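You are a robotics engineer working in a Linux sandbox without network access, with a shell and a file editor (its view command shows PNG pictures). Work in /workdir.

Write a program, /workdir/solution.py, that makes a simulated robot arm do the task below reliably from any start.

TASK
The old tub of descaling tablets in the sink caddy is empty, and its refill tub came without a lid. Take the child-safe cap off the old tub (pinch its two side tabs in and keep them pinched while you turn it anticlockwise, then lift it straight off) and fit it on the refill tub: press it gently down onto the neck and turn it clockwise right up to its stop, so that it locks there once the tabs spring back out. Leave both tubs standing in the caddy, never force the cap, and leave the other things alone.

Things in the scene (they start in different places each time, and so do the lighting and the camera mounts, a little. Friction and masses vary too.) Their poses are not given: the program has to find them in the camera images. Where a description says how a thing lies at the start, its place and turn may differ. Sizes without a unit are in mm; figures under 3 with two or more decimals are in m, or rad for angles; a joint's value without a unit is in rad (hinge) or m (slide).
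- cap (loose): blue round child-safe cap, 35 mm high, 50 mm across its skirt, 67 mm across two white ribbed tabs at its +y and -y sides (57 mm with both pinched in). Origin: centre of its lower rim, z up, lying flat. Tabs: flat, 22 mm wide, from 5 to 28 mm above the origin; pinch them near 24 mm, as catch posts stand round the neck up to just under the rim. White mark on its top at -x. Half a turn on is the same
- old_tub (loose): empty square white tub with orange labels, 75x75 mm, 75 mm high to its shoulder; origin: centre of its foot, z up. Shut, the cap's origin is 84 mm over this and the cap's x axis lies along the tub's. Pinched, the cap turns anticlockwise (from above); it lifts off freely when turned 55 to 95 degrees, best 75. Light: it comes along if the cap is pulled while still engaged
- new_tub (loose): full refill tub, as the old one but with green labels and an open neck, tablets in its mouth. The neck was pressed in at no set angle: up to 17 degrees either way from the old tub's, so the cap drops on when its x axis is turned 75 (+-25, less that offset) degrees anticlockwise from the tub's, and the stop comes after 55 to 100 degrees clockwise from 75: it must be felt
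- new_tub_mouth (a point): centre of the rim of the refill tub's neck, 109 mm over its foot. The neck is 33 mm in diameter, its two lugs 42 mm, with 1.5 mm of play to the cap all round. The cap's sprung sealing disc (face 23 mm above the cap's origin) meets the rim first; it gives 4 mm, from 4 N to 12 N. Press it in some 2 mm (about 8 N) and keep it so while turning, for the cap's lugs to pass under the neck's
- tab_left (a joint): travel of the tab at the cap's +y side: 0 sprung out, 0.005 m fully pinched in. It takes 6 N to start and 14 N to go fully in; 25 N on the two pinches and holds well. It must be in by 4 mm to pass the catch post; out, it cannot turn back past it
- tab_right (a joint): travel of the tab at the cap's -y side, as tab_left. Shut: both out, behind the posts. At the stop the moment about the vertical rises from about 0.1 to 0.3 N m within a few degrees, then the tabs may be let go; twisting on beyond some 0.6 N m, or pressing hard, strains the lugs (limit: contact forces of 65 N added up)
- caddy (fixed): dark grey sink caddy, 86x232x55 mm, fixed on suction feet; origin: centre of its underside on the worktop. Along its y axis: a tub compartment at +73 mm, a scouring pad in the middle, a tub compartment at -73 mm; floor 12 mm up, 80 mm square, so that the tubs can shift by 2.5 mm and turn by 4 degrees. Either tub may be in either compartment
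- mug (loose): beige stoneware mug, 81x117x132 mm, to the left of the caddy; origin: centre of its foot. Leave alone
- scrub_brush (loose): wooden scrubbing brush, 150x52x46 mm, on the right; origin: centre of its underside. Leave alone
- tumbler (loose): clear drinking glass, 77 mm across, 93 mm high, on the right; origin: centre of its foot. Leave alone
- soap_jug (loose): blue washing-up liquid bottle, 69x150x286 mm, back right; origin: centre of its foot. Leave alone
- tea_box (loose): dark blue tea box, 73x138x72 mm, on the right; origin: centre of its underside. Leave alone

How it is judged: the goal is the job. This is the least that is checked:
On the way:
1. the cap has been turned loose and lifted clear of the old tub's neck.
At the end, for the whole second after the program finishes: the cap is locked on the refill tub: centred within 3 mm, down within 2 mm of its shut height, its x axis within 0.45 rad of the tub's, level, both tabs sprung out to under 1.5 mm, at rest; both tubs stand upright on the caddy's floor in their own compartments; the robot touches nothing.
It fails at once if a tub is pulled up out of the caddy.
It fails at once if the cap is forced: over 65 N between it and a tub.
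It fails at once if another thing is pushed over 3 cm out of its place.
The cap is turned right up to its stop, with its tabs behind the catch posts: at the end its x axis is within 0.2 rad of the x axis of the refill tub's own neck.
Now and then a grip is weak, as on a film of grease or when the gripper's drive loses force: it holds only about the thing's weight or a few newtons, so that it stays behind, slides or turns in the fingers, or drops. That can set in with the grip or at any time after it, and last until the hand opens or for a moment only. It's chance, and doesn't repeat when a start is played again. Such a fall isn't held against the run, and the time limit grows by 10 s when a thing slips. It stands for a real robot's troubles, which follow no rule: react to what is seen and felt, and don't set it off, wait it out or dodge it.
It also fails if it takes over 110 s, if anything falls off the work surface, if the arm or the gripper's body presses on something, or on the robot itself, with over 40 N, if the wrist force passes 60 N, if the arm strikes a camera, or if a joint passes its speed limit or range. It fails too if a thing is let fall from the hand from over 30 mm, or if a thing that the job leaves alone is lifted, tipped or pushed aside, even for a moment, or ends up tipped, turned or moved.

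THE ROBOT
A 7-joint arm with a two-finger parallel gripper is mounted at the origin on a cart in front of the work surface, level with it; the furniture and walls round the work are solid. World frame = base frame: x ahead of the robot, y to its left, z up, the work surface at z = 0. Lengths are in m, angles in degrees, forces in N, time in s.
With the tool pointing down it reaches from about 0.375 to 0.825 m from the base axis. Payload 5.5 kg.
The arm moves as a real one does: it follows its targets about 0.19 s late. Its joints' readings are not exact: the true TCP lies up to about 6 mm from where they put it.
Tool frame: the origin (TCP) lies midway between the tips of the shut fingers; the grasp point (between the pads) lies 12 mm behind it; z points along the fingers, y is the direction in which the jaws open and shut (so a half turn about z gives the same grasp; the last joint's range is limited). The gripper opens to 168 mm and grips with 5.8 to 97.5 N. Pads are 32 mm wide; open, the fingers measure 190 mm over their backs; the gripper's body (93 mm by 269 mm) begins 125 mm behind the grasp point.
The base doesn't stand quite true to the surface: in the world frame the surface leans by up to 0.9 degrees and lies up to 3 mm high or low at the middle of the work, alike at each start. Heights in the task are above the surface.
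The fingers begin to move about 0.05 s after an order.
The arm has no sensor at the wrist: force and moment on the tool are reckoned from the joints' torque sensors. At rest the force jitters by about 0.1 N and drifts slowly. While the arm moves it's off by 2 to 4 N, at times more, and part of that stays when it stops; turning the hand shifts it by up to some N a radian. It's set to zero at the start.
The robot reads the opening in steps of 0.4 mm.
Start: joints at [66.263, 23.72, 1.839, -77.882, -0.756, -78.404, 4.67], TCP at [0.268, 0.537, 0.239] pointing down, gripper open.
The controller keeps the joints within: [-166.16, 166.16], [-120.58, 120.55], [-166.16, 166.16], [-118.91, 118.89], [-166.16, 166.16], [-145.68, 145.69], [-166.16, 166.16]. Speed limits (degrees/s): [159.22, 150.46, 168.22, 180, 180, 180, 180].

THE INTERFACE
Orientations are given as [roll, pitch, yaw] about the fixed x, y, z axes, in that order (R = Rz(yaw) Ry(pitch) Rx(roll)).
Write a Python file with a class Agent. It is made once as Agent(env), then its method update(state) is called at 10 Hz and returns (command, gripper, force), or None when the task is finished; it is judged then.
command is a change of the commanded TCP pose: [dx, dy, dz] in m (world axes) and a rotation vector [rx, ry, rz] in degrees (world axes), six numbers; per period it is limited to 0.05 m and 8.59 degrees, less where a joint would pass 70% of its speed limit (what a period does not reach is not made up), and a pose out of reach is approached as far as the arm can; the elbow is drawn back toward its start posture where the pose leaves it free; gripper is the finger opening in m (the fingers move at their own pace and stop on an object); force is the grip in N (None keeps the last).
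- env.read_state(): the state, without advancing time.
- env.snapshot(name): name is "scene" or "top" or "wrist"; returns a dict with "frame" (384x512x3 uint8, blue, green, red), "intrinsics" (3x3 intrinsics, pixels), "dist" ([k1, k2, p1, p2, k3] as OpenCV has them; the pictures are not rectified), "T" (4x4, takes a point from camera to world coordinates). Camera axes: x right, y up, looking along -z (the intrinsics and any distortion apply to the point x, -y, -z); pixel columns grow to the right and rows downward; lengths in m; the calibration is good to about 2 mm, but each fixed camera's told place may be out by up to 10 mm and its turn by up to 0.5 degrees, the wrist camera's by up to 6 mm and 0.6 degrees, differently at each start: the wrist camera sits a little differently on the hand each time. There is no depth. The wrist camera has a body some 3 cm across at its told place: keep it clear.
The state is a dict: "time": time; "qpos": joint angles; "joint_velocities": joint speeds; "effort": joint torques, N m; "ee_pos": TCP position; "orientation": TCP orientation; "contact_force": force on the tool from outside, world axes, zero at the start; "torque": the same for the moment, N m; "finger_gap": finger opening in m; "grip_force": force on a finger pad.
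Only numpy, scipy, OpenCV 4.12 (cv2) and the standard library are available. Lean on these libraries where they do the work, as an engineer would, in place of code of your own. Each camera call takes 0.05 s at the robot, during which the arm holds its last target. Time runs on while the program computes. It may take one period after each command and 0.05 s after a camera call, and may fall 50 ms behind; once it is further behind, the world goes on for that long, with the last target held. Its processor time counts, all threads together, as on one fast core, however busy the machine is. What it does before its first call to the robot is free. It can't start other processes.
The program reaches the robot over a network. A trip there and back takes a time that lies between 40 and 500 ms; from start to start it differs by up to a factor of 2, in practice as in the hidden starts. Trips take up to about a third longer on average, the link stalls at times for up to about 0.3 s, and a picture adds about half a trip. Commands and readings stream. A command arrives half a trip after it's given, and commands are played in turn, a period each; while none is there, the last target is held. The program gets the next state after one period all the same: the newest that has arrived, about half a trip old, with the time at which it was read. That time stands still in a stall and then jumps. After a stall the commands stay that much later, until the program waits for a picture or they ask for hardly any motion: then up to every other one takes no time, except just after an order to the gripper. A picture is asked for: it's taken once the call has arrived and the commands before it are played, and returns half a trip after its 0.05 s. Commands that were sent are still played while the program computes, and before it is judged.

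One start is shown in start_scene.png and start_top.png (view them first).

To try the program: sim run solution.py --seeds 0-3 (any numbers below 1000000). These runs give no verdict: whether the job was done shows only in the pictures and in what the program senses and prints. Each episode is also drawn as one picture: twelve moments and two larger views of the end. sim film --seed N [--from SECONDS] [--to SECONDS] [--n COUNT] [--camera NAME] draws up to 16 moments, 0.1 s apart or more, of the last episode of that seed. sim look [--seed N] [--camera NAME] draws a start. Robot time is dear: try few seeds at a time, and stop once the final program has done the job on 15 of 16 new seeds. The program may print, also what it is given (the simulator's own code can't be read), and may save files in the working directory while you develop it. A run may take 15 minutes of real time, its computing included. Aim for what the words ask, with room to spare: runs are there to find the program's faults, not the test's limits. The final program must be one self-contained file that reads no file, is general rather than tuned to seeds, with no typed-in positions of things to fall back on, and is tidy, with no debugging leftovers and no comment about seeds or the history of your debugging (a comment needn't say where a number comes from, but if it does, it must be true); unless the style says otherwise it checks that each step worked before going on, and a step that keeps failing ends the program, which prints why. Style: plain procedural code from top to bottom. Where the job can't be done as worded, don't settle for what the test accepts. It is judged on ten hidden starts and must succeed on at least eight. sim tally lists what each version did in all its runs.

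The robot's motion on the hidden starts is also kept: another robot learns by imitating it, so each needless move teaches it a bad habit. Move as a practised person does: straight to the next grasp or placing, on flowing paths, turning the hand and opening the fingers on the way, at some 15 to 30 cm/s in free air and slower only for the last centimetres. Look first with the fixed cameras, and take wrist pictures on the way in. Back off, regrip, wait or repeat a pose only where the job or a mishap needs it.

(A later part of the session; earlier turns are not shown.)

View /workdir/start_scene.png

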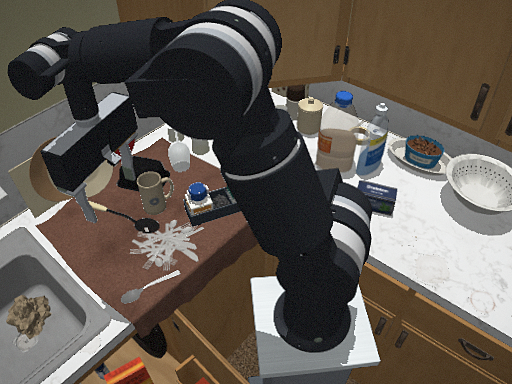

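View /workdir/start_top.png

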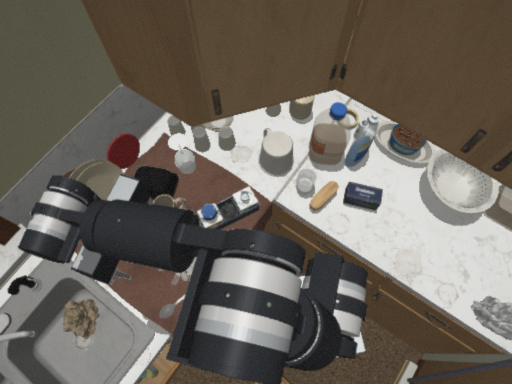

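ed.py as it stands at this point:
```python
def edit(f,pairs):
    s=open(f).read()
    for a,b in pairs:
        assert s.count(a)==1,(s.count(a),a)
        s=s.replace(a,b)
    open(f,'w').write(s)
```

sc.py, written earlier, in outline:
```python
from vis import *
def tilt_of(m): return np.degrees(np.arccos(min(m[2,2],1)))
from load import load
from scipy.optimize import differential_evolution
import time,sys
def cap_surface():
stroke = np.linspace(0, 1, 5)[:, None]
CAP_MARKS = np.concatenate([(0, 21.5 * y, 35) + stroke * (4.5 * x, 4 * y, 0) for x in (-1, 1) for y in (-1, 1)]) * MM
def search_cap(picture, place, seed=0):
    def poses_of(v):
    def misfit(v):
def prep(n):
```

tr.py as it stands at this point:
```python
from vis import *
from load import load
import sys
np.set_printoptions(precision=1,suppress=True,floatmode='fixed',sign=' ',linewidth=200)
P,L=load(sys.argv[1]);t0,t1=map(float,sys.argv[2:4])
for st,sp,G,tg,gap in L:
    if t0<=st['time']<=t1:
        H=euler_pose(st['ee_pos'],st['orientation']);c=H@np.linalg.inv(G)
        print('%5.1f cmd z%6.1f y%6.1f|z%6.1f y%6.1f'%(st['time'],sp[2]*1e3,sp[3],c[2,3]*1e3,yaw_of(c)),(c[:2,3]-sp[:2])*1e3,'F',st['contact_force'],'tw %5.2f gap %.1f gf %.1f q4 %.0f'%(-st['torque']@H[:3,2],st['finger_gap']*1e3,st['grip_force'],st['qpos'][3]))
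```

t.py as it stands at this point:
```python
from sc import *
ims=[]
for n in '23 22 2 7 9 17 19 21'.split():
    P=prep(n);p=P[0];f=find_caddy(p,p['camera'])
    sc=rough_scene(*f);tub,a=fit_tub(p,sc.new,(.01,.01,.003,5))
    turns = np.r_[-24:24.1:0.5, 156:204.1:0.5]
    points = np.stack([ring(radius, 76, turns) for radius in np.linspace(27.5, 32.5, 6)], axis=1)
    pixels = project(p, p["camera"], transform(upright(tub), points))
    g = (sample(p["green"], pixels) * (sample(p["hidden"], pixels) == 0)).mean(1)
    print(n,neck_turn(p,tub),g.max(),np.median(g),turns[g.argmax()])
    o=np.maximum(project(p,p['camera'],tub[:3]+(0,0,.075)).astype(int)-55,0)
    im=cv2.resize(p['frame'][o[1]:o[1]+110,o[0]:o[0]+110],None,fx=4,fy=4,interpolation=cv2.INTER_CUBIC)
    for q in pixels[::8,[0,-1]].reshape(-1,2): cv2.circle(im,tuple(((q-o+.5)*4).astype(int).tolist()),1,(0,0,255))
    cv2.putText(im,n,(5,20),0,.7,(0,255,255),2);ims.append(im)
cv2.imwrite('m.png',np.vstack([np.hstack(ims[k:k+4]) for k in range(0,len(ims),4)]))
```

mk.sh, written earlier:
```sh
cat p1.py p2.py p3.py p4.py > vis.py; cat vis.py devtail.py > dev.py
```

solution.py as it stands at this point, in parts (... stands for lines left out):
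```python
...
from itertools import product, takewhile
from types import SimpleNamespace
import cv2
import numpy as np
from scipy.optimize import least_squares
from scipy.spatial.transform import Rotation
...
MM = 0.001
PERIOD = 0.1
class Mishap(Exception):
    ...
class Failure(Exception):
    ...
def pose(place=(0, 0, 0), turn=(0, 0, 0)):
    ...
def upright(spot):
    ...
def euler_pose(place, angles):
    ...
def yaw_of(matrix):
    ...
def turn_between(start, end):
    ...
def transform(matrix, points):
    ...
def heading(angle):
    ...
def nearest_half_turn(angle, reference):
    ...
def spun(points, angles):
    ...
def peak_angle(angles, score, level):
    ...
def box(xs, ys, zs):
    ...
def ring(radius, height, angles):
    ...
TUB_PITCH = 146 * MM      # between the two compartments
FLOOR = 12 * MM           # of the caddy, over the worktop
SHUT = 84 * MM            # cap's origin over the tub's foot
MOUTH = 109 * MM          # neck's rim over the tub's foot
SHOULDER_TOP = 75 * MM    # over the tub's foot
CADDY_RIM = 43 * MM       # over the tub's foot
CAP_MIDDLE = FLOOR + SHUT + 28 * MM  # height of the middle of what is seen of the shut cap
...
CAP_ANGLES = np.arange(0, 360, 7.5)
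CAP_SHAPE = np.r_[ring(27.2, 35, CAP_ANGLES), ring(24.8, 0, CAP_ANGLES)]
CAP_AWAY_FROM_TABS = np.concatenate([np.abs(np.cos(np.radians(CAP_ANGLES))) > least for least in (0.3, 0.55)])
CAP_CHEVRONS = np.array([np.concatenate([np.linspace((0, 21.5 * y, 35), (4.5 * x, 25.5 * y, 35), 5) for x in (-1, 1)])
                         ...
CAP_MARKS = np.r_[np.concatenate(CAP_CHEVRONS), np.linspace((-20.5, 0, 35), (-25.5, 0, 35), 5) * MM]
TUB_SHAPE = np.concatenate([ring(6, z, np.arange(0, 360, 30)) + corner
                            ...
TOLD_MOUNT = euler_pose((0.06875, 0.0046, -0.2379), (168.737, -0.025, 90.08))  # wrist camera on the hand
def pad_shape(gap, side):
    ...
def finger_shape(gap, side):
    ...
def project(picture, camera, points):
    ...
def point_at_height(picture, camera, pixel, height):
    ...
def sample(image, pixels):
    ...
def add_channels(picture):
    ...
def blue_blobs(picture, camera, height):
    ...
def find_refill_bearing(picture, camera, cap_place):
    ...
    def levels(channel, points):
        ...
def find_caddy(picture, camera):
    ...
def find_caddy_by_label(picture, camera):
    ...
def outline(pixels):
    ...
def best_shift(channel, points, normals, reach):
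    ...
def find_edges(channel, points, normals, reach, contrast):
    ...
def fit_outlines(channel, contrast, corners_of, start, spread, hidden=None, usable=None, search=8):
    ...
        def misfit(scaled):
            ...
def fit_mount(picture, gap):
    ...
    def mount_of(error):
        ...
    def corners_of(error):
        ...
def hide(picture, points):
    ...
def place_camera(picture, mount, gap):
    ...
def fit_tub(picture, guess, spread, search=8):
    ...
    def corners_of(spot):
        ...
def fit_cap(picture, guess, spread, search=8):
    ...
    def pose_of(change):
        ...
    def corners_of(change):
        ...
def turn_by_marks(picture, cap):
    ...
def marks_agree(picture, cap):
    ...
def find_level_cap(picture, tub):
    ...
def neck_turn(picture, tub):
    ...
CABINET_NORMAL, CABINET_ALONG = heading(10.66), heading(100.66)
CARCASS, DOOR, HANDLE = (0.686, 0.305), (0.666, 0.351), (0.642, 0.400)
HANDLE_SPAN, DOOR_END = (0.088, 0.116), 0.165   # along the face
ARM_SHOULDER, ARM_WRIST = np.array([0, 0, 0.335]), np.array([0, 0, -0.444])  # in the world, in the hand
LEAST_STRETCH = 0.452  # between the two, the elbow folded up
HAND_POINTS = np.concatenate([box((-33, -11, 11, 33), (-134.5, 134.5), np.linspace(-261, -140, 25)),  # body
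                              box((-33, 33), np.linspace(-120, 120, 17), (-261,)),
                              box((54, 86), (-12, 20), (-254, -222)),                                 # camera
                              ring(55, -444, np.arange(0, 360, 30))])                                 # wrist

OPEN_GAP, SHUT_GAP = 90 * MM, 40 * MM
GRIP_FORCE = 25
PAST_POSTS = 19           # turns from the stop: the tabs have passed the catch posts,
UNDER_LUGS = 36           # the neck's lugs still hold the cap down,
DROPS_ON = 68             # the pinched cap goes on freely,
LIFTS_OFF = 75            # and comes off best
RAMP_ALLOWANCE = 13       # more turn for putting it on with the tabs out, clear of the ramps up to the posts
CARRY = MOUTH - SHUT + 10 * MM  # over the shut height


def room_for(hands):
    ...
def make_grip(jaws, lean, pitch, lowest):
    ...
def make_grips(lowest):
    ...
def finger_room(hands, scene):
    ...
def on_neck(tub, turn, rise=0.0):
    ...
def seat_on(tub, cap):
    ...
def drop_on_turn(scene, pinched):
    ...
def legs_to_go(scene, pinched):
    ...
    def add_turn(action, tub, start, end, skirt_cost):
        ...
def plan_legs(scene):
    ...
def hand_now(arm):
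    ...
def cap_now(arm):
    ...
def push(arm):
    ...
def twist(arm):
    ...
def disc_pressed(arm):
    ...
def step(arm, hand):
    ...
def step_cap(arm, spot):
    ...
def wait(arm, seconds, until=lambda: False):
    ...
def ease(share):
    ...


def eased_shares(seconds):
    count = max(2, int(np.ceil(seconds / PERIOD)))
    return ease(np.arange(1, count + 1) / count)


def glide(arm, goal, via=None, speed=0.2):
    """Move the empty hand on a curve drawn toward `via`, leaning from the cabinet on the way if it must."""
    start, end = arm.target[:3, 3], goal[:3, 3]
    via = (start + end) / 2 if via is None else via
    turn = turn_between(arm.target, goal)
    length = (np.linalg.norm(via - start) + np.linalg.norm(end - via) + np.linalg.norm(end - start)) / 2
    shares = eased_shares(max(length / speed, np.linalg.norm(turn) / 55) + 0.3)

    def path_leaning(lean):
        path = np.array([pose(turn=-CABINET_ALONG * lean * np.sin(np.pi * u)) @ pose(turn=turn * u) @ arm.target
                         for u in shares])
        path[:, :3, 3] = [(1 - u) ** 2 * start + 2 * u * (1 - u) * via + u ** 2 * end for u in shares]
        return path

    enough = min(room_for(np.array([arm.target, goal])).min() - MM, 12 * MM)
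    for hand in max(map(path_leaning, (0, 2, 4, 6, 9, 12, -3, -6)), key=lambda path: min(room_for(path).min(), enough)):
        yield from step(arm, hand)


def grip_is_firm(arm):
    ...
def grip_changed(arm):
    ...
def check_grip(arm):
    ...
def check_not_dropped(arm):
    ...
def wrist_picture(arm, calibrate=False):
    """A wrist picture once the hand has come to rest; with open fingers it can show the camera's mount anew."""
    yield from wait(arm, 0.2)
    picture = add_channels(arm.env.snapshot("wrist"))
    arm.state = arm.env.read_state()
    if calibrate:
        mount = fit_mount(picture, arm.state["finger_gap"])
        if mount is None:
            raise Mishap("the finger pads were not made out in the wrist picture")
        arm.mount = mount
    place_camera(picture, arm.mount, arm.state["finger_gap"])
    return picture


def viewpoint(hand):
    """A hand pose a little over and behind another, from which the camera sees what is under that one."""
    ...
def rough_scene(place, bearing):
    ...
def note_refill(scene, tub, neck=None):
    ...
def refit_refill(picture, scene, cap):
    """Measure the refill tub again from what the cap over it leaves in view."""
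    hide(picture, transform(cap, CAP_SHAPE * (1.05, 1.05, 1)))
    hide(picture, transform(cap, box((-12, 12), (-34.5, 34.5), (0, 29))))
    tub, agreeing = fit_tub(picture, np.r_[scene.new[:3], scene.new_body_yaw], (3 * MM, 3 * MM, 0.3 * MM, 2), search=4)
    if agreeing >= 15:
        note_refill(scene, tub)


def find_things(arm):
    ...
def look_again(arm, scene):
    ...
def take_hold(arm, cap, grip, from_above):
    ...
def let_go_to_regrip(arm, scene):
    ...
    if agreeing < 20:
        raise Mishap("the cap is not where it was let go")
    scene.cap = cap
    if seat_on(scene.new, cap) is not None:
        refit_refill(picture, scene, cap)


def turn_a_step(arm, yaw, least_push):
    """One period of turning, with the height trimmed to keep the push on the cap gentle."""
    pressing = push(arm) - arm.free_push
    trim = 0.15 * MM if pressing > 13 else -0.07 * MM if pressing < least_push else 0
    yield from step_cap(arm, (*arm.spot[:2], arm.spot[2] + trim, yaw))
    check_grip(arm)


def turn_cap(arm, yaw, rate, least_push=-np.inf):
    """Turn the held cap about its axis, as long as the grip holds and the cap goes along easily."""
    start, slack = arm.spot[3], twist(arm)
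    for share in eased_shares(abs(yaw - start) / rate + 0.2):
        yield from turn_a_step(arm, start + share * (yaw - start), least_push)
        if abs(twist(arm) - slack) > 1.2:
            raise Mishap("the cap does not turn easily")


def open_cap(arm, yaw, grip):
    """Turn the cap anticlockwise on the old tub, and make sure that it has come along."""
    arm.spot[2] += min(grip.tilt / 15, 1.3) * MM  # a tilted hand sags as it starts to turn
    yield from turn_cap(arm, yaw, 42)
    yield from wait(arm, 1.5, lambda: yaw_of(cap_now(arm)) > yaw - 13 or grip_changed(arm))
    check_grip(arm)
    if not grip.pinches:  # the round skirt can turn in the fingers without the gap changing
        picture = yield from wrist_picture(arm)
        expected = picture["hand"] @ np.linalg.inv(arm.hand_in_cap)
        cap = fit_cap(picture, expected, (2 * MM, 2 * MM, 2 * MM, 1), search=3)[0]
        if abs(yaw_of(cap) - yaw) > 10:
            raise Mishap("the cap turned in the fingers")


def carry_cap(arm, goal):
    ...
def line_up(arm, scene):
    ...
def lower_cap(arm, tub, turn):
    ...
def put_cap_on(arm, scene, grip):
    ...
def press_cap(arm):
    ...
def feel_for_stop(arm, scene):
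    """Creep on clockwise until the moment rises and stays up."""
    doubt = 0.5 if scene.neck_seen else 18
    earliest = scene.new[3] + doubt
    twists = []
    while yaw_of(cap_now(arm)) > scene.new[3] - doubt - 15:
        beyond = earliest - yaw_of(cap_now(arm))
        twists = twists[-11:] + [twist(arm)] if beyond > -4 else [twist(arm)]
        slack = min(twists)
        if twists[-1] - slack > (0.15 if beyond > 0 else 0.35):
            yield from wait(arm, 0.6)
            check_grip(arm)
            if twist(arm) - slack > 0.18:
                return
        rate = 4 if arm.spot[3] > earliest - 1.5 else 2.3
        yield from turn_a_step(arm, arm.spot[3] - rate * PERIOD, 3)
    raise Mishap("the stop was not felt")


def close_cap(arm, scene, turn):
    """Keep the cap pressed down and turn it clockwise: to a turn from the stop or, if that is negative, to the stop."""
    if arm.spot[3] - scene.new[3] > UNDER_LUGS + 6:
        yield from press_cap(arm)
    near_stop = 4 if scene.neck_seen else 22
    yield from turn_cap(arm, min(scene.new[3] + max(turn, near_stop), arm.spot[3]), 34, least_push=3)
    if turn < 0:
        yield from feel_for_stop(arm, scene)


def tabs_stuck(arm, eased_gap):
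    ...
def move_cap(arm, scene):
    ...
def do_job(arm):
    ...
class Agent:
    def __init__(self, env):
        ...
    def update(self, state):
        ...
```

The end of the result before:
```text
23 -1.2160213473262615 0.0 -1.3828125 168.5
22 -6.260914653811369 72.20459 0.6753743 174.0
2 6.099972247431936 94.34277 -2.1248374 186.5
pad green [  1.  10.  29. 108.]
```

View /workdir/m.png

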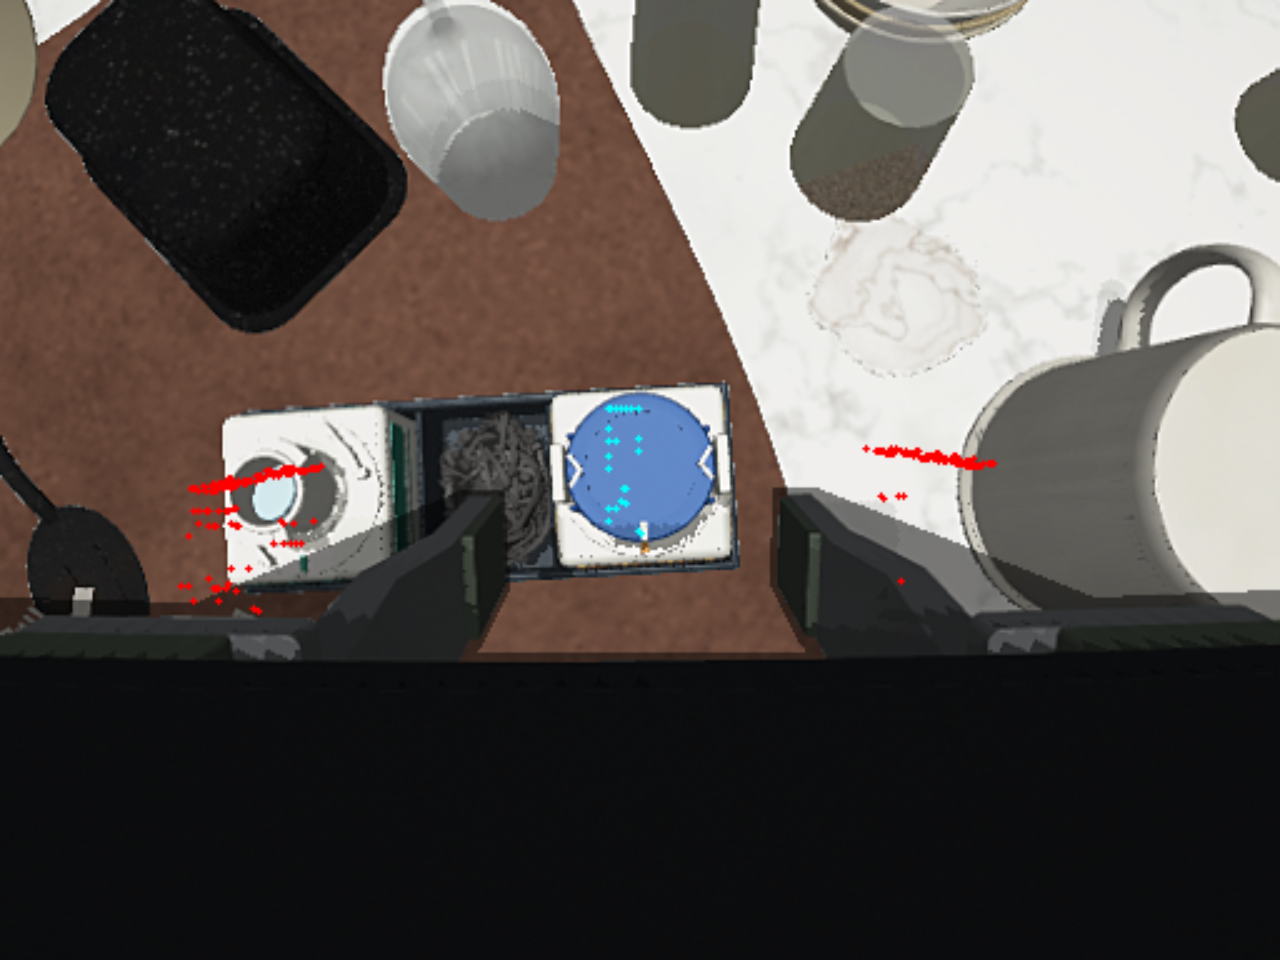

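```bash
cd /workdir && python3 - <<'E'
from ed import edit
edit('p4.py',[
('''def glide(arm,''','''def turning_time(angle, rate, *hands):
    """Time for a turn of the hand; longer if it is tilted, as the wrist's joints must then turn further."""
    tilt = np.degrees(np.arccos(min(1, *(-hand[2, 2] for hand in hands))))
    return abs(angle) / rate * (1 + tilt / 60)


def glide(arm,'''),
("max(length / speed, np.linalg.norm(turn) / 55) + 0.3","max(length / speed, turning_time(np.linalg.norm(turn), 60, arm.target, goal)) + 0.3"),
("eased_shares(abs(yaw - start) / rate + 0.2)","eased_shares(turning_time(yaw - start, rate, arm.target) + 0.2)"),
("turn_cap(arm, yaw, 42)","turn_cap(arm, yaw, 46)"),
("arm.spot[3]), 34, least_push=3)","arm.spot[3]), 37, least_push=3)"),
('''    place_camera(picture, arm.mount, arm.state["finger_gap"])
    return picture
''','''    place_camera(picture, arm.mount, arm.state["finger_gap"])
    hand = picture["hand"]
    if np.linalg.norm((hand - arm.target)[:3, 3]) > 10 * MM or np.linalg.norm(turn_between(arm.target, hand)) > 3:
        arm.target = hand  # the controller has left out a part of a move
    return picture
'''),
("with open fingers it can show the camera's mount anew.","`calibrate` finds the camera's mount from the open fingers."),
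])
E
sh mk.sh; cp vis.py solution.py; awk 'length>120' solution.py; sim run solution.py --seeds 108-111
```

```text
seed 108: ran (31.92 s)
  peaks (forces smoothed over 0.04 s; joint_speed as a share of its limit): {'wrist_N': 18.53, 'joint_speed': 0.43}
  printed:
    the cap caught on the neck
    done: the cap is locked on the refill tub, turned -1.3 degrees from its neck
seed 109: ran (24.82 s, 0.05 s of it while the program computed)
  peaks (forces smoothed over 0.04 s; joint_speed as a share of its limit): {'wrist_N': 26.34, 'joint_speed': 0.3}
  printed:
    done: the cap is locked on the refill tub, turned -1.3 degrees from its neck
seed 110: ran (26.81 s, 0.05 s of it while the program computed)
  peaks (forces smoothed over 0.04 s; joint_speed as a share of its limit): {'wrist_N': 19.12, 'joint_speed': 0.34}
  printed:
    done: the cap is locked on the refill tub, turned -3.3 degrees from its neck
seed 111: ran (30.02 s)
  peaks (forces smoothed over 0.04 s; joint_speed as a share of its limit): {'wrist_N': 26.93, 'joint_speed': 0.32}
  printed:
    done: the cap is locked on the refill tub, turned -3.3 degrees from its neck
seed 108 drawn, picture: /workdir/pics/film_48_108.png
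seed 109 drawn, picture: /workdir/pics/film_48_109.png
seed 110 drawn, picture: /workdir/pics/film_48_110.png
seed 111 drawn, picture: /workdir/pics/film_48_111.png
4 run
```

```bash
cd /workdir && sim run dev.py --seeds 108,109,111 | grep -E "seed.*ran|log|caught|peaks"; cat > pk.py <<'E'
from sc import *
np.set_printoptions(precision=1,suppress=True,floatmode='fixed',sign=' ',linewidth=200)
for n in sys.argv[1:]:
    _,L=load(n);F=np.array([l[0]['contact_force'] for l in L]);N=np.linalg.norm(F,axis=1);k=N.argmax()
    G=L[k][2];print(n,'grip',Rotation.from_matrix((G@pose(turn=(180,0,0)))[:3,:3]).as_euler('ZXY',degrees=True))
    for st,sp,G,tg,gap in L[k-9:k+5]:
        H=euler_pose(st['ee_pos'],st['orientation']);c=H@np.linalg.inv(G)
        print('%5.1f cmd z%6.1f y%6.1f|z%6.1f y%6.1f'%(st['time'],sp[2]*1e3,sp[3],c[2,3]*1e3,yaw_of(c)),(c[:2,3]-sp[:2])*1e3,'F',st['contact_force'],'gap %.1f'%(st['finger_gap']*1e3))
E
python3 pk.py 24 25 26
```

```text
seed 108: ran (28.11 s, 0.05 s of it while the program computed)
  peaks (forces smoothed over 0.04 s; joint_speed as a share of its limit): {'wrist_N': 14.58, 'joint_speed': 0.43}
    log 24
seed 109: ran (24.82 s, 0.05 s of it while the program computed)
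  peaks (forces smoothed over 0.04 s; joint_speed as a share of its limit): {'wrist_N': 26.34, 'joint_speed': 0.3}
    log 26
seed 111: ran (30.02 s, 0.06 s of it while the program computed)
  peaks (forces smoothed over 0.04 s; joint_speed as a share of its limit): {'wrist_N': 27.94, 'joint_speed': 0.32}
    log 25
24 grip [ -0.8 -15.0 -10.0]
 23.9 cmd z  91.1 y   6.2|z  92.1 y   7.4 [ 0.2 -0.5] F [-2.5 -8.2  8.9] gap 60.3
 24.0 cmd z  91.1 y   6.2|z  92.1 y   7.2 [ 0.2 -0.5] F [-2.5 -8.4  8.9] gap 60.3
 24.1 cmd z  91.1 y   6.2|z  92.1 y   7.0 [ 0.2 -0.5] F [-2.7 -8.5  9.0] gap 60.3
 24.2 cmd z  91.1 y   6.2|z  92.1 y   6.8 [ 0.2 -0.5] F [-2.6 -8.9  9.0] gap 60.3
 24.3 cmd z  91.1 y   6.2|z  92.1 y   6.5 [ 0.2 -0.5] F [-2.8 -9.1  9.1] gap 60.3
 24.4 cmd z  91.1 y   6.2|z  92.1 y   6.4 [ 0.2 -0.5] F [-3.5 -9.1 10.3] gap 60.3
 24.5 cmd z  91.1 y   6.2|z  92.2 y   6.3 [ 0.2 -0.5] F [ -3.6 -10.4   7.6] gap 60.3
 24.6 cmd z  91.1 y   6.2|z  92.3 y   6.3 [ 0.3 -0.3] F [ -3.8 -12.0   4.6] gap 60.3
 24.7 cmd z  91.1 y   6.2|z  92.5 y   6.2 [ 0.4 -0.1] F [ -4.6 -13.0   2.9] gap 59.9
 24.8 cmd z  91.1 y   6.2|z  92.6 y   6.2 [ 0.6  0.1] F [ -5.2 -13.8   1.2] gap 59.9
 24.9 cmd z  91.1 y   6.2|z  92.8 y   6.2 [ 0.8  0.5] F [ -3.1 -12.9   1.1] gap 60.3
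 25.0 cmd z  91.1 y   6.2|z  93.0 y   6.2 [ 1.0  1.3] F [ 0.2 -8.7 -0.3] gap 67.1
 25.1 cmd z  91.1 y   6.2|z  93.4 y   6.2 [ 1.6  1.5] F [-0.0 -9.3 -0.4] gap 68.2
 25.2 cmd z  91.1 y   6.2|z  93.4 y   6.2 [ 1.7  1.5] F [-0.1 -9.3 -0.0] gap 68.2
25 grip [-1.5 -9.0  0.0]
 20.3 cmd z  95.8 y  36.1|z  94.3 y  42.2 [ 0.9  0.5] F [-0.1 -2.3 11.4] gap 58.1
 20.4 cmd z  95.8 y  35.7|z  94.3 y  40.2 [ 0.9  0.5] F [ 0.1 -2.8 11.5] gap 58.1
 20.5 cmd z  95.8 y  35.3|z  94.4 y  38.8 [ 0.8  0.5] F [ 0.8 -2.9 11.1] gap 58.1
 20.6 cmd z  95.8 y  34.9|z  94.7 y  37.9 [ 0.6  0.6] F [ 2.6 -4.5 10.7] gap 58.1
 20.7 cmd z  95.8 y  34.5|z  94.5 y  37.3 [ 0.4  0.6] F [ 2.8 -5.2 11.0] gap 58.1
 20.8 cmd z  95.8 y  34.1|z  94.1 y  36.9 [ 0.2  0.7] F [ 3.0 -4.8 12.1] gap 58.1
 20.9 cmd z  95.9 y  33.7|z  93.8 y  36.5 [ 0.2  0.7] F [ 2.6 -4.2 16.5] gap 58.5
 21.0 cmd z  96.1 y  33.3|z  93.6 y  36.1 [ 0.3  0.6] F [ 0.9 -3.7 22.6] gap 58.5
 21.1 cmd z  96.2 y  32.9|z  93.5 y  35.7 [ 0.4  0.5] F [-0.1 -3.0 28.5] gap 58.5
 21.2 cmd z  96.4 y  32.5|z  93.4 y  35.3 [ 0.4  0.5] F [-0.5 -3.1 29.1] gap 58.5
 21.3 cmd z  96.5 y  32.1|z  93.5 y  34.9 [ 0.4  0.5] F [-0.1 -3.2 28.4] gap 58.5
 21.4 cmd z  96.7 y  31.9|z  93.5 y  34.5 [ 0.4  0.5] F [ 0.0 -2.9 27.8] gap 58.5
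 21.5 cmd z  96.8 y  31.7|z  93.5 y  34.1 [ 0.4  0.5] F [-0.1 -2.7 26.7] gap 58.5
 21.6 cmd z  97.0 y  31.4|z  93.6 y  33.7 [ 0.4  0.5] F [ 0.5 -3.0 24.7] gap 58.5
26 grip [ -0.6 -12.0   0.0]
 19.1 cmd z  94.8 y  24.1|z  93.1 y  29.5 [-0.0  1.5] F [ 0.4 -2.2 10.3] gap 59.2
 19.2 cmd z  94.8 y  23.7|z  93.5 y  27.7 [ 0.3  1.0] F [ 0.4  1.5  9.9] gap 59.2
 19.3 cmd z  94.8 y  23.3|z  93.7 y  26.4 [ 0.6  0.2] F [ 1.2 -0.0  9.1] gap 59.2
 19.4 cmd z  94.8 y  22.9|z  93.4 y  25.6 [ 0.2  0.6] F [ 3.1 -2.5 10.1] gap 59.2
 19.5 cmd z  94.8 y  22.5|z  93.1 y  25.1 [ 0.1  0.6] F [ 3.1 -1.5 10.7] gap 59.2
 19.6 cmd z  94.8 y  22.1|z  92.8 y  24.6 [-0.0  0.6] F [ 2.9 -0.9 11.4] gap 59.2
 19.7 cmd z  94.8 y  21.7|z  92.5 y  24.2 [-0.0  0.5] F [ 2.3 -0.3 14.1] gap 59.2
 19.8 cmd z  94.9 y  21.3|z  92.3 y  23.8 [ 0.0  0.5] F [  1.2   0.6  19.5] gap 59.2
 19.9 cmd z  95.1 y  20.9|z  92.2 y  23.5 [ 0.1  0.4] F [  0.4   0.9  24.1] gap 59.2
 20.0 cmd z  95.2 y  20.5|z  92.1 y  23.1 [ 0.2  0.3] F [-0.0  1.6 27.2] gap 59.2
 20.1 cmd z  95.4 y  20.1|z  92.1 y  22.7 [ 0.2  0.2] F [  0.2   1.5  26.5] gap 59.2
 20.2 cmd z  95.5 y  19.9|z  92.1 y  22.3 [ 0.2  0.2] F [-0.0  1.4 26.1] gap 59.2
 20.3 cmd z  95.7 y  19.6|z  92.1 y  21.9 [ 0.2  0.1] F [-0.1  1.3 26.1] gap 59.2
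 20.4 cmd z  95.7 y  19.6|z  92.2 y  21.5 [ 0.2  0.1] F [-0.0  1.1 24.6] gap 59.2
```

```bash
cd /workdir && cat > en.py <<'E'
from sc import *
np.set_printoptions(precision=1,suppress=True,floatmode='fixed',sign=' ',linewidth=200)
for n in sys.argv[1:]:
    _,L=load(n);r=[]
    z=np.array([(euler_pose(l[0]['ee_pos'],l[0]['orientation'])@np.linalg.inv(l[2]))[2,3] for l in L]);F=np.array([l[0]['contact_force'] for l in L])
    held=np.array([l[0]['grip_force']>15 for l in L]);k0=np.argmax(held&(z>.126))
    k1=k0+np.argmax(z[k0:]<.123);k2=k1+np.argmax(z[k1:]<.103)
    b=np.median(F[k1-2:k1+2],0);d=F[k1:k2]-b;G=L[k1][2]
    print(n,Rotation.from_matrix((G@pose(turn=(180,0,0)))[:3,:3]).as_euler('ZXY',degrees=True),'maxFz %.1f at %.0f'%(d[:,2].max(),z[k1+d[:,2].argmax()]*1e3),'lat',d[np.hypot(*d[:,:2].T).argmax(),:2])
E
python3 en.py 1 2 4 7 8 9 13 14 16 17 18 19 21 22 23 24 25 26; python3 tr.py 24 11.4 13.4 | cut -c1-100
```

```text
1 [ -0.7 -20.0   0.0] maxFz 0.9 at 110 lat [ 0.8  0.2]
2 [-82.7   0.0 -17.0] maxFz 1.7 at 105 lat [ 0.8  1.4]
4 [-77.4  -0.0 -17.0] maxFz 1.4 at 111 lat [ 1.8  0.2]
7 [-78.6  -0.0 -17.0] maxFz 1.4 at 108 lat [ 1.2  1.1]
8 [ -0.7 -15.0 -16.0] maxFz 1.3 at 108 lat [-2.7 -1.2]
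9 [-102.4   -0.0  -26.0] maxFz 1.1 at 114 lat [ 0.8 -1.0]
13 [ -0.6 -15.0 -16.0] maxFz 1.1 at 109 lat [-2.7 -1.5]
14 [-114.0    0.0   -9.0] maxFz 0.9 at 117 lat [ 1.2 -2.8]
16 [-78.0  -0.0 -21.0] maxFz 1.0 at 109 lat [-0.9  1.4]
17 [ -1.0 -16.0  -0.0] maxFz 20.1 at 117 lat [-4.0 -2.8]
18 [ 0.1 -3.0  0.0] maxFz 0.2 at 123 lat [-2.0  0.9]
19 [-0.1 -3.0  0.0] maxFz 0.5 at 113 lat [-0.8  1.1]
21 [-77.5   0.0 -26.0] maxFz 1.2 at 109 lat [ 0.2  2.1]
22 [-90.3  -0.0 -21.0] maxFz 1.0 at 118 lat [-0.9 -0.2]
23 [-102.0   -0.0   -9.0] maxFz 0.4 at 118 lat [ 1.3 -0.3]
24 [ -0.8 -15.0 -10.0] maxFz 1.1 at 111 lat [ 1.7 -2.4]
25 [-1.5 -9.0  0.0] maxFz 0.8 at 121 lat [ 2.0  2.1]
26 [ -0.6 -12.0   0.0] maxFz 1.6 at 106 lat [-1.1 -2.3]
 11.5 cmd z 122.6 y  81.5|z 128.5 y  82.1 [-0.9 -1.1] F [ 0.6 -1.2 -0.6] tw -0.02 gap 60.3 gf 24.1 q
 11.6 cmd z 122.1 y  81.4|z 128.5 y  82.1 [-1.0 -1.0] F [ 0.6 -1.4 -0.8] tw -0.02 gap 60.3 gf 24.1 q
 11.7 cmd z 122.0 y  81.4|z 128.5 y  82.1 [-0.9 -1.1] F [ 0.6 -1.6 -0.6] tw -0.03 gap 60.3 gf 24.1 q
 11.8 cmd z 121.9 y  81.4|z 128.0 y  82.0 [-0.5 -1.1] F [ 0.5 -1.4 -0.4] tw -0.03 gap 60.3 gf 24.1 q
 11.9 cmd z 121.8 y  81.4|z 126.8 y  81.9 [-0.2 -0.8] F [ 0.2 -1.2 -0.1] tw -0.02 gap 60.3 gf 24.1 q
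 12.0 cmd z 121.1 y  81.4|z 125.0 y  81.7 [-0.1 -0.4] F [ 0.5 -0.9  0.1] tw -0.01 gap 60.3 gf 24.1 q
 12.1 cmd z 120.4 y  81.4|z 123.4 y  81.6 [-0.0 -0.2] F [ 0.8 -0.9  0.4] tw  0.00 gap 60.3 gf 24.1 q
 12.2 cmd z 119.7 y  81.4|z 122.7 y  81.5 [ 0.2 -0.2] F [ 0.8 -1.0  0.4] tw  0.00 gap 60.3 gf 24.1 q
 12.3 cmd z 119.0 y  81.4|z 122.5 y  81.5 [ 0.3  0.0] F [ 0.6 -0.8  0.7] tw  0.01 gap 60.3 gf 24.1 q
 12.4 cmd z 118.3 y  81.4|z 122.6 y  81.4 [ 0.3  0.2] F [ 0.7 -0.6  0.6] tw  0.01 gap 60.3 gf 24.1 q
 12.5 cmd z 117.9 y  81.4|z 122.4 y  81.3 [ 0.4  0.2] F [ 0.5 -0.8  0.7] tw -0.00 gap 60.3 gf 24.1 q
 12.6 cmd z 117.4 y  81.4|z 121.9 y  81.3 [ 0.3  0.3] F [ 0.8 -0.8  0.7] tw  0.01 gap 60.3 gf 24.1 q
 12.7 cmd z 116.7 y  81.4|z 121.2 y  81.4 [ 0.3  0.3] F [ 0.9 -0.7  0.5] tw  0.01 gap 60.3 gf 24.1 q
 12.8 cmd z 116.0 y  81.4|z 120.4 y  81.4 [ 0.3  0.4] F [ 1.0 -0.6  0.5] tw  0.01 gap 60.3 gf 24.1 q
 12.9 cmd z 115.3 y  81.4|z 119.8 y  81.4 [ 0.4  0.5] F [ 0.8 -0.4  0.7] tw  0.02 gap 60.3 gf 24.1 q
 13.0 cmd z 114.7 y  81.4|z 119.2 y  81.4 [ 0.5  0.5] F [ 0.7 -0.5  0.7] tw  0.02 gap 60.3 gf 24.1 q
 13.1 cmd z 114.3 y  81.4|z 118.8 y  81.4 [ 0.5  0.5] F [ 0.9 -0.8  0.3] tw  0.01 gap 60.3 gf 24.1 q
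 13.2 cmd z 113.8 y  81.4|z 118.3 y  81.4 [ 0.5  0.6] F [ 1.1 -0.8  0.3] tw  0.01 gap 60.3 gf 24.1 q
 13.3 cmd z 113.2 y  81.4|z 117.7 y  81.4 [ 0.6  0.7] F [ 1.1 -1.1  0.5] tw  0.01 gap 60.3 gf 24.1 q
 13.4 cmd z 112.7 y  81.4|z 117.2 y  81.4 [ 0.8  0.8] F [ 1.7 -0.8  0.3] tw  0.03 gap 60.3 gf 24.1 q
```

```bash
cd /workdir && cat > t.py <<'E'
from sc import *
from itertools import product
for n in '17 24 25 26 8 1 18 19 14 21 22 23'.split():
    P=prep(n);_,L=load(n)
    sc=rough_scene(*find_caddy(P[0],P[0]['camera']));t0,_=fit_tub(P[0],sc.new,(.01,.01,.003,5))
    for p in P[1:]:
        if p['gap']>.08: continue
        t=float(p['tag'].split()[1]);G=[l for l in L if l[0]['time']<t-.3][-1][2]
        cap=fit_cap(p,p['hand']@np.linalg.inv(G),(.002,.002,.002,1.5),search=5)[0]
        if cap[2,3]<.115: continue
        hide(p, transform(cap, CAP_SHAPE * (1.05, 1.05, 1)));hide(p, transform(cap, box((-12, 12), (-34.5, 34.5), (0, 29))))
        def f(g,mode):
            a=fit_tub(p,g,(.003,.003,.0003,2),search=4)
            if mode==0: return a
            away=g[:2]-p['camera'][:2,3];away=np.r_[away/np.linalg.norm(away)*.003,0,0]
            if mode==1: return max(a,fit_tub(p,a[0]+away,(.003,.003,.0003,2),search=0),key=lambda x:x[1])
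        out=[]
        for mode in (0,1):
            R=[f(t0+(dx,dy,0,0),mode) for dx,dy in product((-.002,-.001,0,.001,.002),repeat=2)]
            r=np.array([x[0]-t0 for x in R])[:,:2]*1e3;best=r[np.argmax([x[1] for x in R])]
            out.append('%s off>1mm: %d  n %d..%d'%(best,(np.hypot(*(r-best).T)>1).sum(),min(x[1] for x in R),max(x[1] for x in R)))
        print(n,*out,sep=' | ');break
E
python3 t.py
```

```text
17 | [1.  1.1] off>1mm: 0  n 54..55 | [1.  1.1] off>1mm: 0  n 55..55
24 | [1.6 0.2] off>1mm: 0  n 57..58 | [1.6 0.2] off>1mm: 0  n 57..58
25 | [-1.1 -2.2] off>1mm: 0  n 55..56 | [-1.1 -2.2] off>1mm: 0  n 55..56
26 | [-0.6 -1. ] off>1mm: 0  n 55..55 | [-0.6 -1. ] off>1mm: 0  n 55..55
8 | [2.  0.6] off>1mm: 0  n 39..39 | [2.  0.6] off>1mm: 0  n 39..39
1 | [0.9 1.3] off>1mm: 0  n 60..61 | [0.8 1.3] off>1mm: 0  n 61..61
18 | [ 0.5 -2.3] off>1mm: 5  n 31..58 | [ 0.5 -2.3] off>1mm: 0  n 58..58
19 | [-0.5 -1.8] off>1mm: 0  n 59..59 | [-0.5 -1.8] off>1mm: 0  n 59..59
14 | [0.7 1.1] off>1mm: 0  n 48..48 | [0.7 1.1] off>1mm: 0  n 48..48
21 | [1.5 0.8] off>1mm: 3  n 0..21 | [1.5 0.8] off>1mm: 0  n 21..21
22 | [ 0.  -2.7] off>1mm: 0  n 34..34 | [ 0.  -2.7] off>1mm: 0  n 34..35
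23 | [1.  1.7] off>1mm: 0  n 54..54 | [1.  1.7] off>1mm: 0  n 54..54
```

```bash
cd /workdir && python3 - <<'E'
from ed import edit
edit('p4.py',[
('''    tub, agreeing = fit_tub(picture, np.r_[scene.new[:3], scene.new_body_yaw], (3 * MM, 3 * MM, 0.3 * MM, 2), search=4)
''','''    spread = (3 * MM, 3 * MM, 0.3 * MM, 2)
    first = fit_tub(picture, np.r_[scene.new[:3], scene.new_body_yaw], spread, search=4)
    away = first[0][:2] - picture["camera"][:2, 3]  # the first fit may lie on the wall that faces the camera
    second = fit_tub(picture, first[0] + (*3 * MM * away / np.linalg.norm(away), 0, 0), spread, search=0)
    tub, agreeing = max(first, second, key=lambda fit: fit[1])
'''),
('''def turn_a_step(arm, yaw, least_push):
    """One period of turning, with the height trimmed to keep the push on the cap gentle."""
    pressing = push(arm) - arm.free_push
    trim = 0.15 * MM if pressing > 13 else''','''def turn_a_step(arm, yaw, least_push, most_push):
    """One period of turning, with the height trimmed to keep the push on the cap gentle."""
    pressing = push(arm) - arm.free_push
    trim = 0.15 * MM if pressing > most_push else'''),
('''def turn_cap(arm, yaw, rate, least_push=-np.inf):
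    """Turn the held cap about its axis, as long as the grip holds and the cap goes along easily."""
''','''def turn_cap(arm, yaw, rate, least_push=-np.inf, ease_off_from=-np.inf):
    """Turn the held cap about its axis, as long as the grip holds and the cap goes along easily.

    Clockwise of the yaw `ease_off_from` the lugs hold the cap down, and it is pushed more lightly.
    """
'''),
('''        yield from turn_a_step(arm, start + share * (yaw - start), least_push)
''','''        most_push = LIGHT_PUSH if arm.spot[3] < ease_off_from else FULL_PUSH
        yield from turn_a_step(arm, start + share * (yaw - start), least_push, most_push)
'''),
("rate * PERIOD, 3)","rate * PERIOD, LEAST_PUSH, LIGHT_PUSH)"),
('''    if arm.spot[3] - scene.new[3] > UNDER_LUGS + 6:
''','''    held_down = scene.new[3] + UNDER_LUGS + 6
    if arm.spot[3] > held_down:
'''),
("37, least_push=3)","37, LEAST_PUSH, held_down)"),
])
edit('p3.py',[('''GRIP_FORCE = 25
''','''GRIP_FORCE = 25
LEAST_PUSH, LIGHT_PUSH, FULL_PUSH = 2, 8, 13  # N, down on the cap while it turns
''')])
E
sh mk.sh; cp vis.py solution.py; awk 'length>120' solution.py; sim run dev.py --seeds 109,111 | grep -vE "drawn|printed"; python3 pk.py 27 28 | cut -c1-90
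```

```text
seed 109: ran (24.57 s)
  peaks (forces smoothed over 0.04 s; joint_speed as a share of its limit): {'wrist_N': 10.51, 'joint_speed': 0.3}
    log 28
    done: the cap is locked on the refill tub, turned 2.1 degrees from its neck
seed 111: ran (29.22 s)
  peaks (forces smoothed over 0.04 s; joint_speed as a share of its limit): {'wrist_N': 13.6, 'joint_speed': 0.32}
    log 27
    done: the cap is locked on the refill tub, turned -3.2 degrees from its neck
2 run
27 grip [-1.4 -9.0  0.0]
 24.3 cmd z  94.9 y  25.1|z  95.9 y  26.7 [ 0.1  0.3] F [ 3.5 -0.3  5.4] gap 58.1
 24.4 cmd z  94.9 y  24.9|z  95.8 y  26.5 [ 0.1  0.2] F [ 3.5  0.2  7.4] gap 58.1
 24.5 cmd z  94.9 y  24.7|z  95.7 y  26.2 [ 0.1  0.2] F [ 3.6  0.8  9.2] gap 58.1
 24.6 cmd z  95.1 y  24.4|z  95.7 y  26.0 [ 0.1  0.2] F [  3.8   1.0  10.1] gap 58.1
 24.7 cmd z  95.2 y  24.2|z  95.6 y  25.8 [ 0.0  0.2] F [  3.8   1.0  10.4] gap 58.1
 24.8 cmd z  95.2 y  24.2|z  95.5 y  25.6 [-0.0  0.2] F [  4.1   1.4  11.1] gap 58.5
 24.9 cmd z  95.2 y  24.2|z  95.3 y  25.4 [-0.1  0.1] F [  4.5   1.7  11.6] gap 58.5
 25.0 cmd z  95.2 y  24.2|z  95.3 y  25.1 [-0.2  0.1] F [  4.8   2.2  12.2] gap 58.5
 25.1 cmd z  95.2 y  24.2|z  95.2 y  24.9 [-0.3  0.1] F [  5.3   2.5  12.6] gap 58.5
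 25.2 cmd z  95.2 y  24.2|z  95.2 y  24.7 [-0.4  0.0] F [  5.9   2.9  12.9] gap 58.5
 25.3 cmd z  95.2 y  24.2|z  95.2 y  24.5 [-0.5 -0.1] F [  6.2   3.0  12.5] gap 58.5
 25.4 cmd z  95.2 y  24.2|z  95.2 y  24.4 [-0.5 -0.0] F [  6.2   2.4  11.1] gap 58.5
 25.5 cmd z  95.2 y  24.2|z  95.3 y  24.3 [-0.5  0.0] F [ 5.6  1.8  8.8] gap 58.1
 25.6 cmd z  95.2 y  24.2|z  95.4 y  24.3 [-0.4  0.0] F [ 4.8  1.1  6.6] gap 58.1
28 grip [ -0.6 -12.0   0.0]
 16.5 cmd z  94.8 y  89.3|z  96.2 y  89.3 [ 0.3  0.3] F [-1.2 -4.4  7.4] gap 59.2
 16.6 cmd z  94.8 y  89.0|z  96.0 y  89.3 [ 0.3  0.3] F [-1.3 -4.3  7.8] gap 59.2
 16.7 cmd z  94.8 y  88.1|z  95.7 y  89.3 [ 0.4  0.5] F [-0.8 -4.3  8.3] gap 59.2
 16.8 cmd z  94.8 y  86.6|z  95.5 y  89.3 [ 0.4  0.5] F [-0.7 -4.4  8.5] gap 59.2
 16.9 cmd z  94.8 y  84.6|z  95.5 y  89.3 [ 0.4  0.5] F [-0.8 -4.5  8.9] gap 59.2
 17.0 cmd z  94.8 y  82.1|z  95.5 y  89.3 [ 0.4  0.5] F [-0.8 -4.5  8.8] gap 59.2
 17.1 cmd z  94.8 y  79.1|z  95.5 y  89.3 [ 0.4  0.5] F [-0.5 -4.2  8.8] gap 59.2
 17.2 cmd z  94.8 y  75.7|z  95.3 y  89.0 [ 0.4  0.5] F [ 0.8 -2.9  9.2] gap 59.2
 17.3 cmd z  94.8 y  72.0|z  94.5 y  88.2 [-0.1  0.8] F [ 2.1 -4.4 10.8] gap 59.2
 17.4 cmd z  94.8 y  68.0|z  93.6 y  87.0 [-0.6  1.2] F [-0.4 -4.0 12.3] gap 59.2
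 17.5 cmd z  94.8 y  63.8|z  93.6 y  85.3 [-0.2  1.3] F [-0.7 -4.5 11.6] gap 59.2
 17.6 cmd z  94.8 y  59.5|z  93.6 y  83.0 [-0.0  1.3] F [-0.1 -4.6 11.6] gap 59.2
 17.7 cmd z  94.9 y  55.1|z  93.6 y  80.3 [-0.1  1.4] F [-0.5 -4.2 11.7] gap 59.2
 17.8 cmd z  95.1 y  50.8|z  93.5 y  77.2 [-0.1  1.4] F [-0.7 -3.7 11.6] gap 59.2
```

```bash
cd /workdir && python3 tr.py 28 19.2 22 | cut -c1-92; echo; python3 tr.py 26 20.2 22.2 | cut -c1-92
```

```text
 19.3 cmd z  95.8 y  23.3|z  94.8 y  26.3 [ 0.0  0.1] F [ 2.8  0.5 -1.0] tw -0.19 gap 58.8 g
 19.4 cmd z  95.8 y  22.9|z  94.8 y  25.6 [-0.8  0.6] F [ 3.8 -1.7 -2.9] tw -0.21 gap 58.8 g
 19.5 cmd z  95.7 y  22.5|z  94.7 y  25.1 [-1.0  0.6] F [ 2.4 -0.5 -3.4] tw -0.16 gap 58.8 g
 19.6 cmd z  95.6 y  22.1|z  94.8 y  24.7 [-0.8  0.3] F [ 2.0  0.0 -3.4] tw -0.10 gap 58.8 g
 19.7 cmd z  95.6 y  21.7|z  94.8 y  24.3 [-0.6  0.1] F [ 1.2  1.0 -1.5] tw -0.03 gap 58.8 g
 19.8 cmd z  95.5 y  21.3|z  94.8 y  23.9 [-0.5  0.0] F [ 1.0  0.4 -2.8] tw -0.02 gap 58.8 g
 19.9 cmd z  95.4 y  20.9|z  95.1 y  23.5 [-0.6 -0.1] F [ 1.1 -0.4 -6.6] tw -0.04 gap 58.8 g
 20.0 cmd z  95.4 y  20.5|z  95.4 y  23.1 [-0.7 -0.3] F [ 0.6 -0.6 -8.7] tw -0.01 gap 58.8 g
 20.1 cmd z  95.3 y  20.1|z  95.7 y  22.7 [-0.4 -0.1] F [ 0.2 -0.7 -8.2] tw  0.06 gap 58.8 g
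 20.2 cmd z  95.3 y  20.1|z  95.9 y  22.3 [-0.2 -0.0] F [-0.2 -0.7 -8.2] tw  0.15 gap 58.8 g
 20.3 cmd z  95.3 y  20.1|z  96.0 y  21.9 [-0.0  0.1] F [-0.4 -1.1 -8.0] tw  0.21 gap 58.8 g
 20.4 cmd z  95.3 y  20.1|z  96.0 y  21.5 [ 0.1  0.1] F [-0.6 -0.7 -7.8] tw  0.26 gap 58.8 g
 20.5 cmd z  95.3 y  20.1|z  96.0 y  21.1 [ 0.1  0.1] F [-0.7 -0.7 -7.7] tw  0.28 gap 58.8 g
 20.6 cmd z  95.3 y  20.1|z  95.9 y  20.7 [ 0.2  0.2] F [-0.6 -0.8 -7.2] tw  0.28 gap 58.8 g
 20.7 cmd z  95.3 y  20.1|z  95.9 y  20.4 [ 0.3  0.2] F [-0.4 -0.8 -7.2] tw  0.23 gap 58.8 g
 20.8 cmd z  95.3 y  20.1|z  95.9 y  20.2 [ 0.4  0.4] F [-0.7 -0.8 -7.9] tw  0.24 gap 58.8 g
 20.9 cmd z  95.3 y  20.1|z  96.2 y  20.1 [ 1.0  0.9] F [-0.8 -0.3 -8.4] tw  0.30 gap 58.8 g
 21.0 cmd z  95.3 y  20.1|z  96.7 y  20.1 [ 1.5  1.4] F [-1.8 -0.5 -9.1] tw  0.34 gap 58.8 g
 21.1 cmd z  95.3 y  20.1|z  96.9 y  20.1 [ 1.8  1.5] F [-1.8 -0.5 -8.2] tw  0.40 gap 58.8 g
 21.2 cmd z  95.3 y  20.1|z  96.6 y  20.1 [ 1.3  1.0] F [-1.1 -0.1 -6.6] tw  0.40 gap 58.8 g
 21.3 cmd z  95.3 y  20.1|z  96.3 y  20.1 [ 0.8  0.7] F [-1.3  1.9 -6.1] tw  0.28 gap 65.0 g
 21.4 cmd z  95.3 y  20.1|z  96.0 y  20.1 [ 0.4  0.8] F [-1.2  1.8 -5.9] tw  0.21 gap 67.1 g
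 21.5 cmd z  95.3 y  20.1|z  96.0 y  20.1 [ 0.4  0.9] F [-3.0  2.4 -3.1] tw  0.22 gap 67.1 g
 21.6 cmd z  95.3 y  20.1|z  96.0 y  20.1 [ 0.3  0.8] F [-2.4  3.0 -2.9] tw  0.20 gap 67.1 g
 21.7 cmd z  95.3 y  20.1|z  96.2 y  20.1 [ 0.7  0.4] F [-1.1  1.6  0.3] tw  0.25 gap 76.2 g
 21.8 cmd z  95.3 y  20.1|z  96.2 y  20.1 [ 0.8  0.2] F [-1.3  1.8  0.2] tw  0.30 gap 88.1 g
 21.9 cmd z  95.3 y  20.1|z  96.2 y  20.1 [ 0.6  0.2] F [-1.3  1.7 -0.2] tw  0.27 gap 89.9 g
 22.0 cmd z  95.3 y  20.1|z  97.2 y  20.1 [-0.4  0.0] F [-0.6  1.4 -0.6] tw  0.19 gap 89.9 g

 20.2 cmd z  95.5 y  19.9|z  92.1 y  22.3 [ 0.2  0.2] F [-0.0  1.4 26.1] tw  0.15 gap 59.2 g
 20.3 cmd z  95.7 y  19.6|z  92.1 y  21.9 [ 0.2  0.1] F [-0.1  1.3 26.1] tw  0.17 gap 59.2 g
 20.4 cmd z  95.7 y  19.6|z  92.2 y  21.5 [ 0.2  0.1] F [-0.0  1.1 24.6] tw  0.22 gap 59.2 g
 20.5 cmd z  95.7 y  19.6|z  92.2 y  21.1 [ 0.1  0.2] F [  0.4   0.9  23.5] tw  0.21 gap 59.
 20.6 cmd z  95.7 y  19.6|z  92.3 y  20.7 [ 0.1  0.1] F [  1.0   1.0  21.9] tw  0.19 gap 59.
 20.7 cmd z  95.7 y  19.6|z  92.3 y  20.3 [ 0.1  0.1] F [  1.5   0.9  20.6] tw  0.13 gap 59.
 20.8 cmd z  95.7 y  19.6|z  92.4 y  20.0 [ 0.0  0.1] F [  1.9   1.2  19.3] tw  0.16 gap 59.
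 20.9 cmd z  95.7 y  19.6|z  92.4 y  19.8 [-0.0  0.2] F [  1.9   0.8  16.8] tw  0.19 gap 59.
 21.0 cmd z  95.7 y  19.6|z  92.5 y  19.6 [-0.0  0.3] F [ 0.4 -0.9 12.6] tw  0.22 gap 59.2 g
 21.1 cmd z  95.7 y  19.6|z  92.7 y  19.6 [ 0.1  0.4] F [-1.6 -2.6 10.9] tw  0.24 gap 59.2 g
 21.2 cmd z  95.7 y  19.6|z  93.1 y  19.5 [ 0.3  0.5] F [-3.6 -4.1 10.2] tw  0.27 gap 59.2 g
 21.3 cmd z  95.7 y  19.6|z  93.1 y  19.5 [ 0.4  0.5] F [-3.7 -4.1 10.2] tw  0.28 gap 59.2 g
 21.4 cmd z  95.7 y  19.6|z  93.1 y  19.5 [ 0.3  0.5] F [-3.6 -4.0 10.4] tw  0.30 gap 59.2 g
 21.5 cmd z  95.7 y  19.6|z  93.1 y  19.5 [ 0.3  1.0] F [-3.1 -1.2 10.0] tw  0.20 gap 65.0 g
 21.6 cmd z  95.7 y  19.6|z  93.1 y  19.5 [ 0.3  1.2] F [-3.1 -2.1 10.0] tw  0.18 gap 67.1 g
 21.7 cmd z  95.7 y  19.6|z  93.1 y  19.5 [ 0.3  1.1] F [-3.1 -2.0 10.1] tw  0.19 gap 67.5 g
 21.8 cmd z  95.7 y  19.6|z  93.1 y  19.5 [ 0.4  1.2] F [-3.3 -1.9 10.2] tw  0.20 gap 67.5 g
 21.9 cmd z  95.7 y  19.6|z  93.0 y  19.5 [ 0.2  1.3] F [ 0.2  0.1  0.6] tw  0.09 gap 76.2 g
 22.0 cmd z  95.7 y  19.6|z  93.1 y  19.6 [ 0.2  1.7] F [-0.6  0.4 -0.2] tw  0.11 gap 88.1 g
 22.1 cmd z  95.7 y  19.6|z  94.3 y  19.6 [ 0.1  1.2] F [-0.7 -0.2 -0.7] tw  0.13 gap 89.9 g
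```

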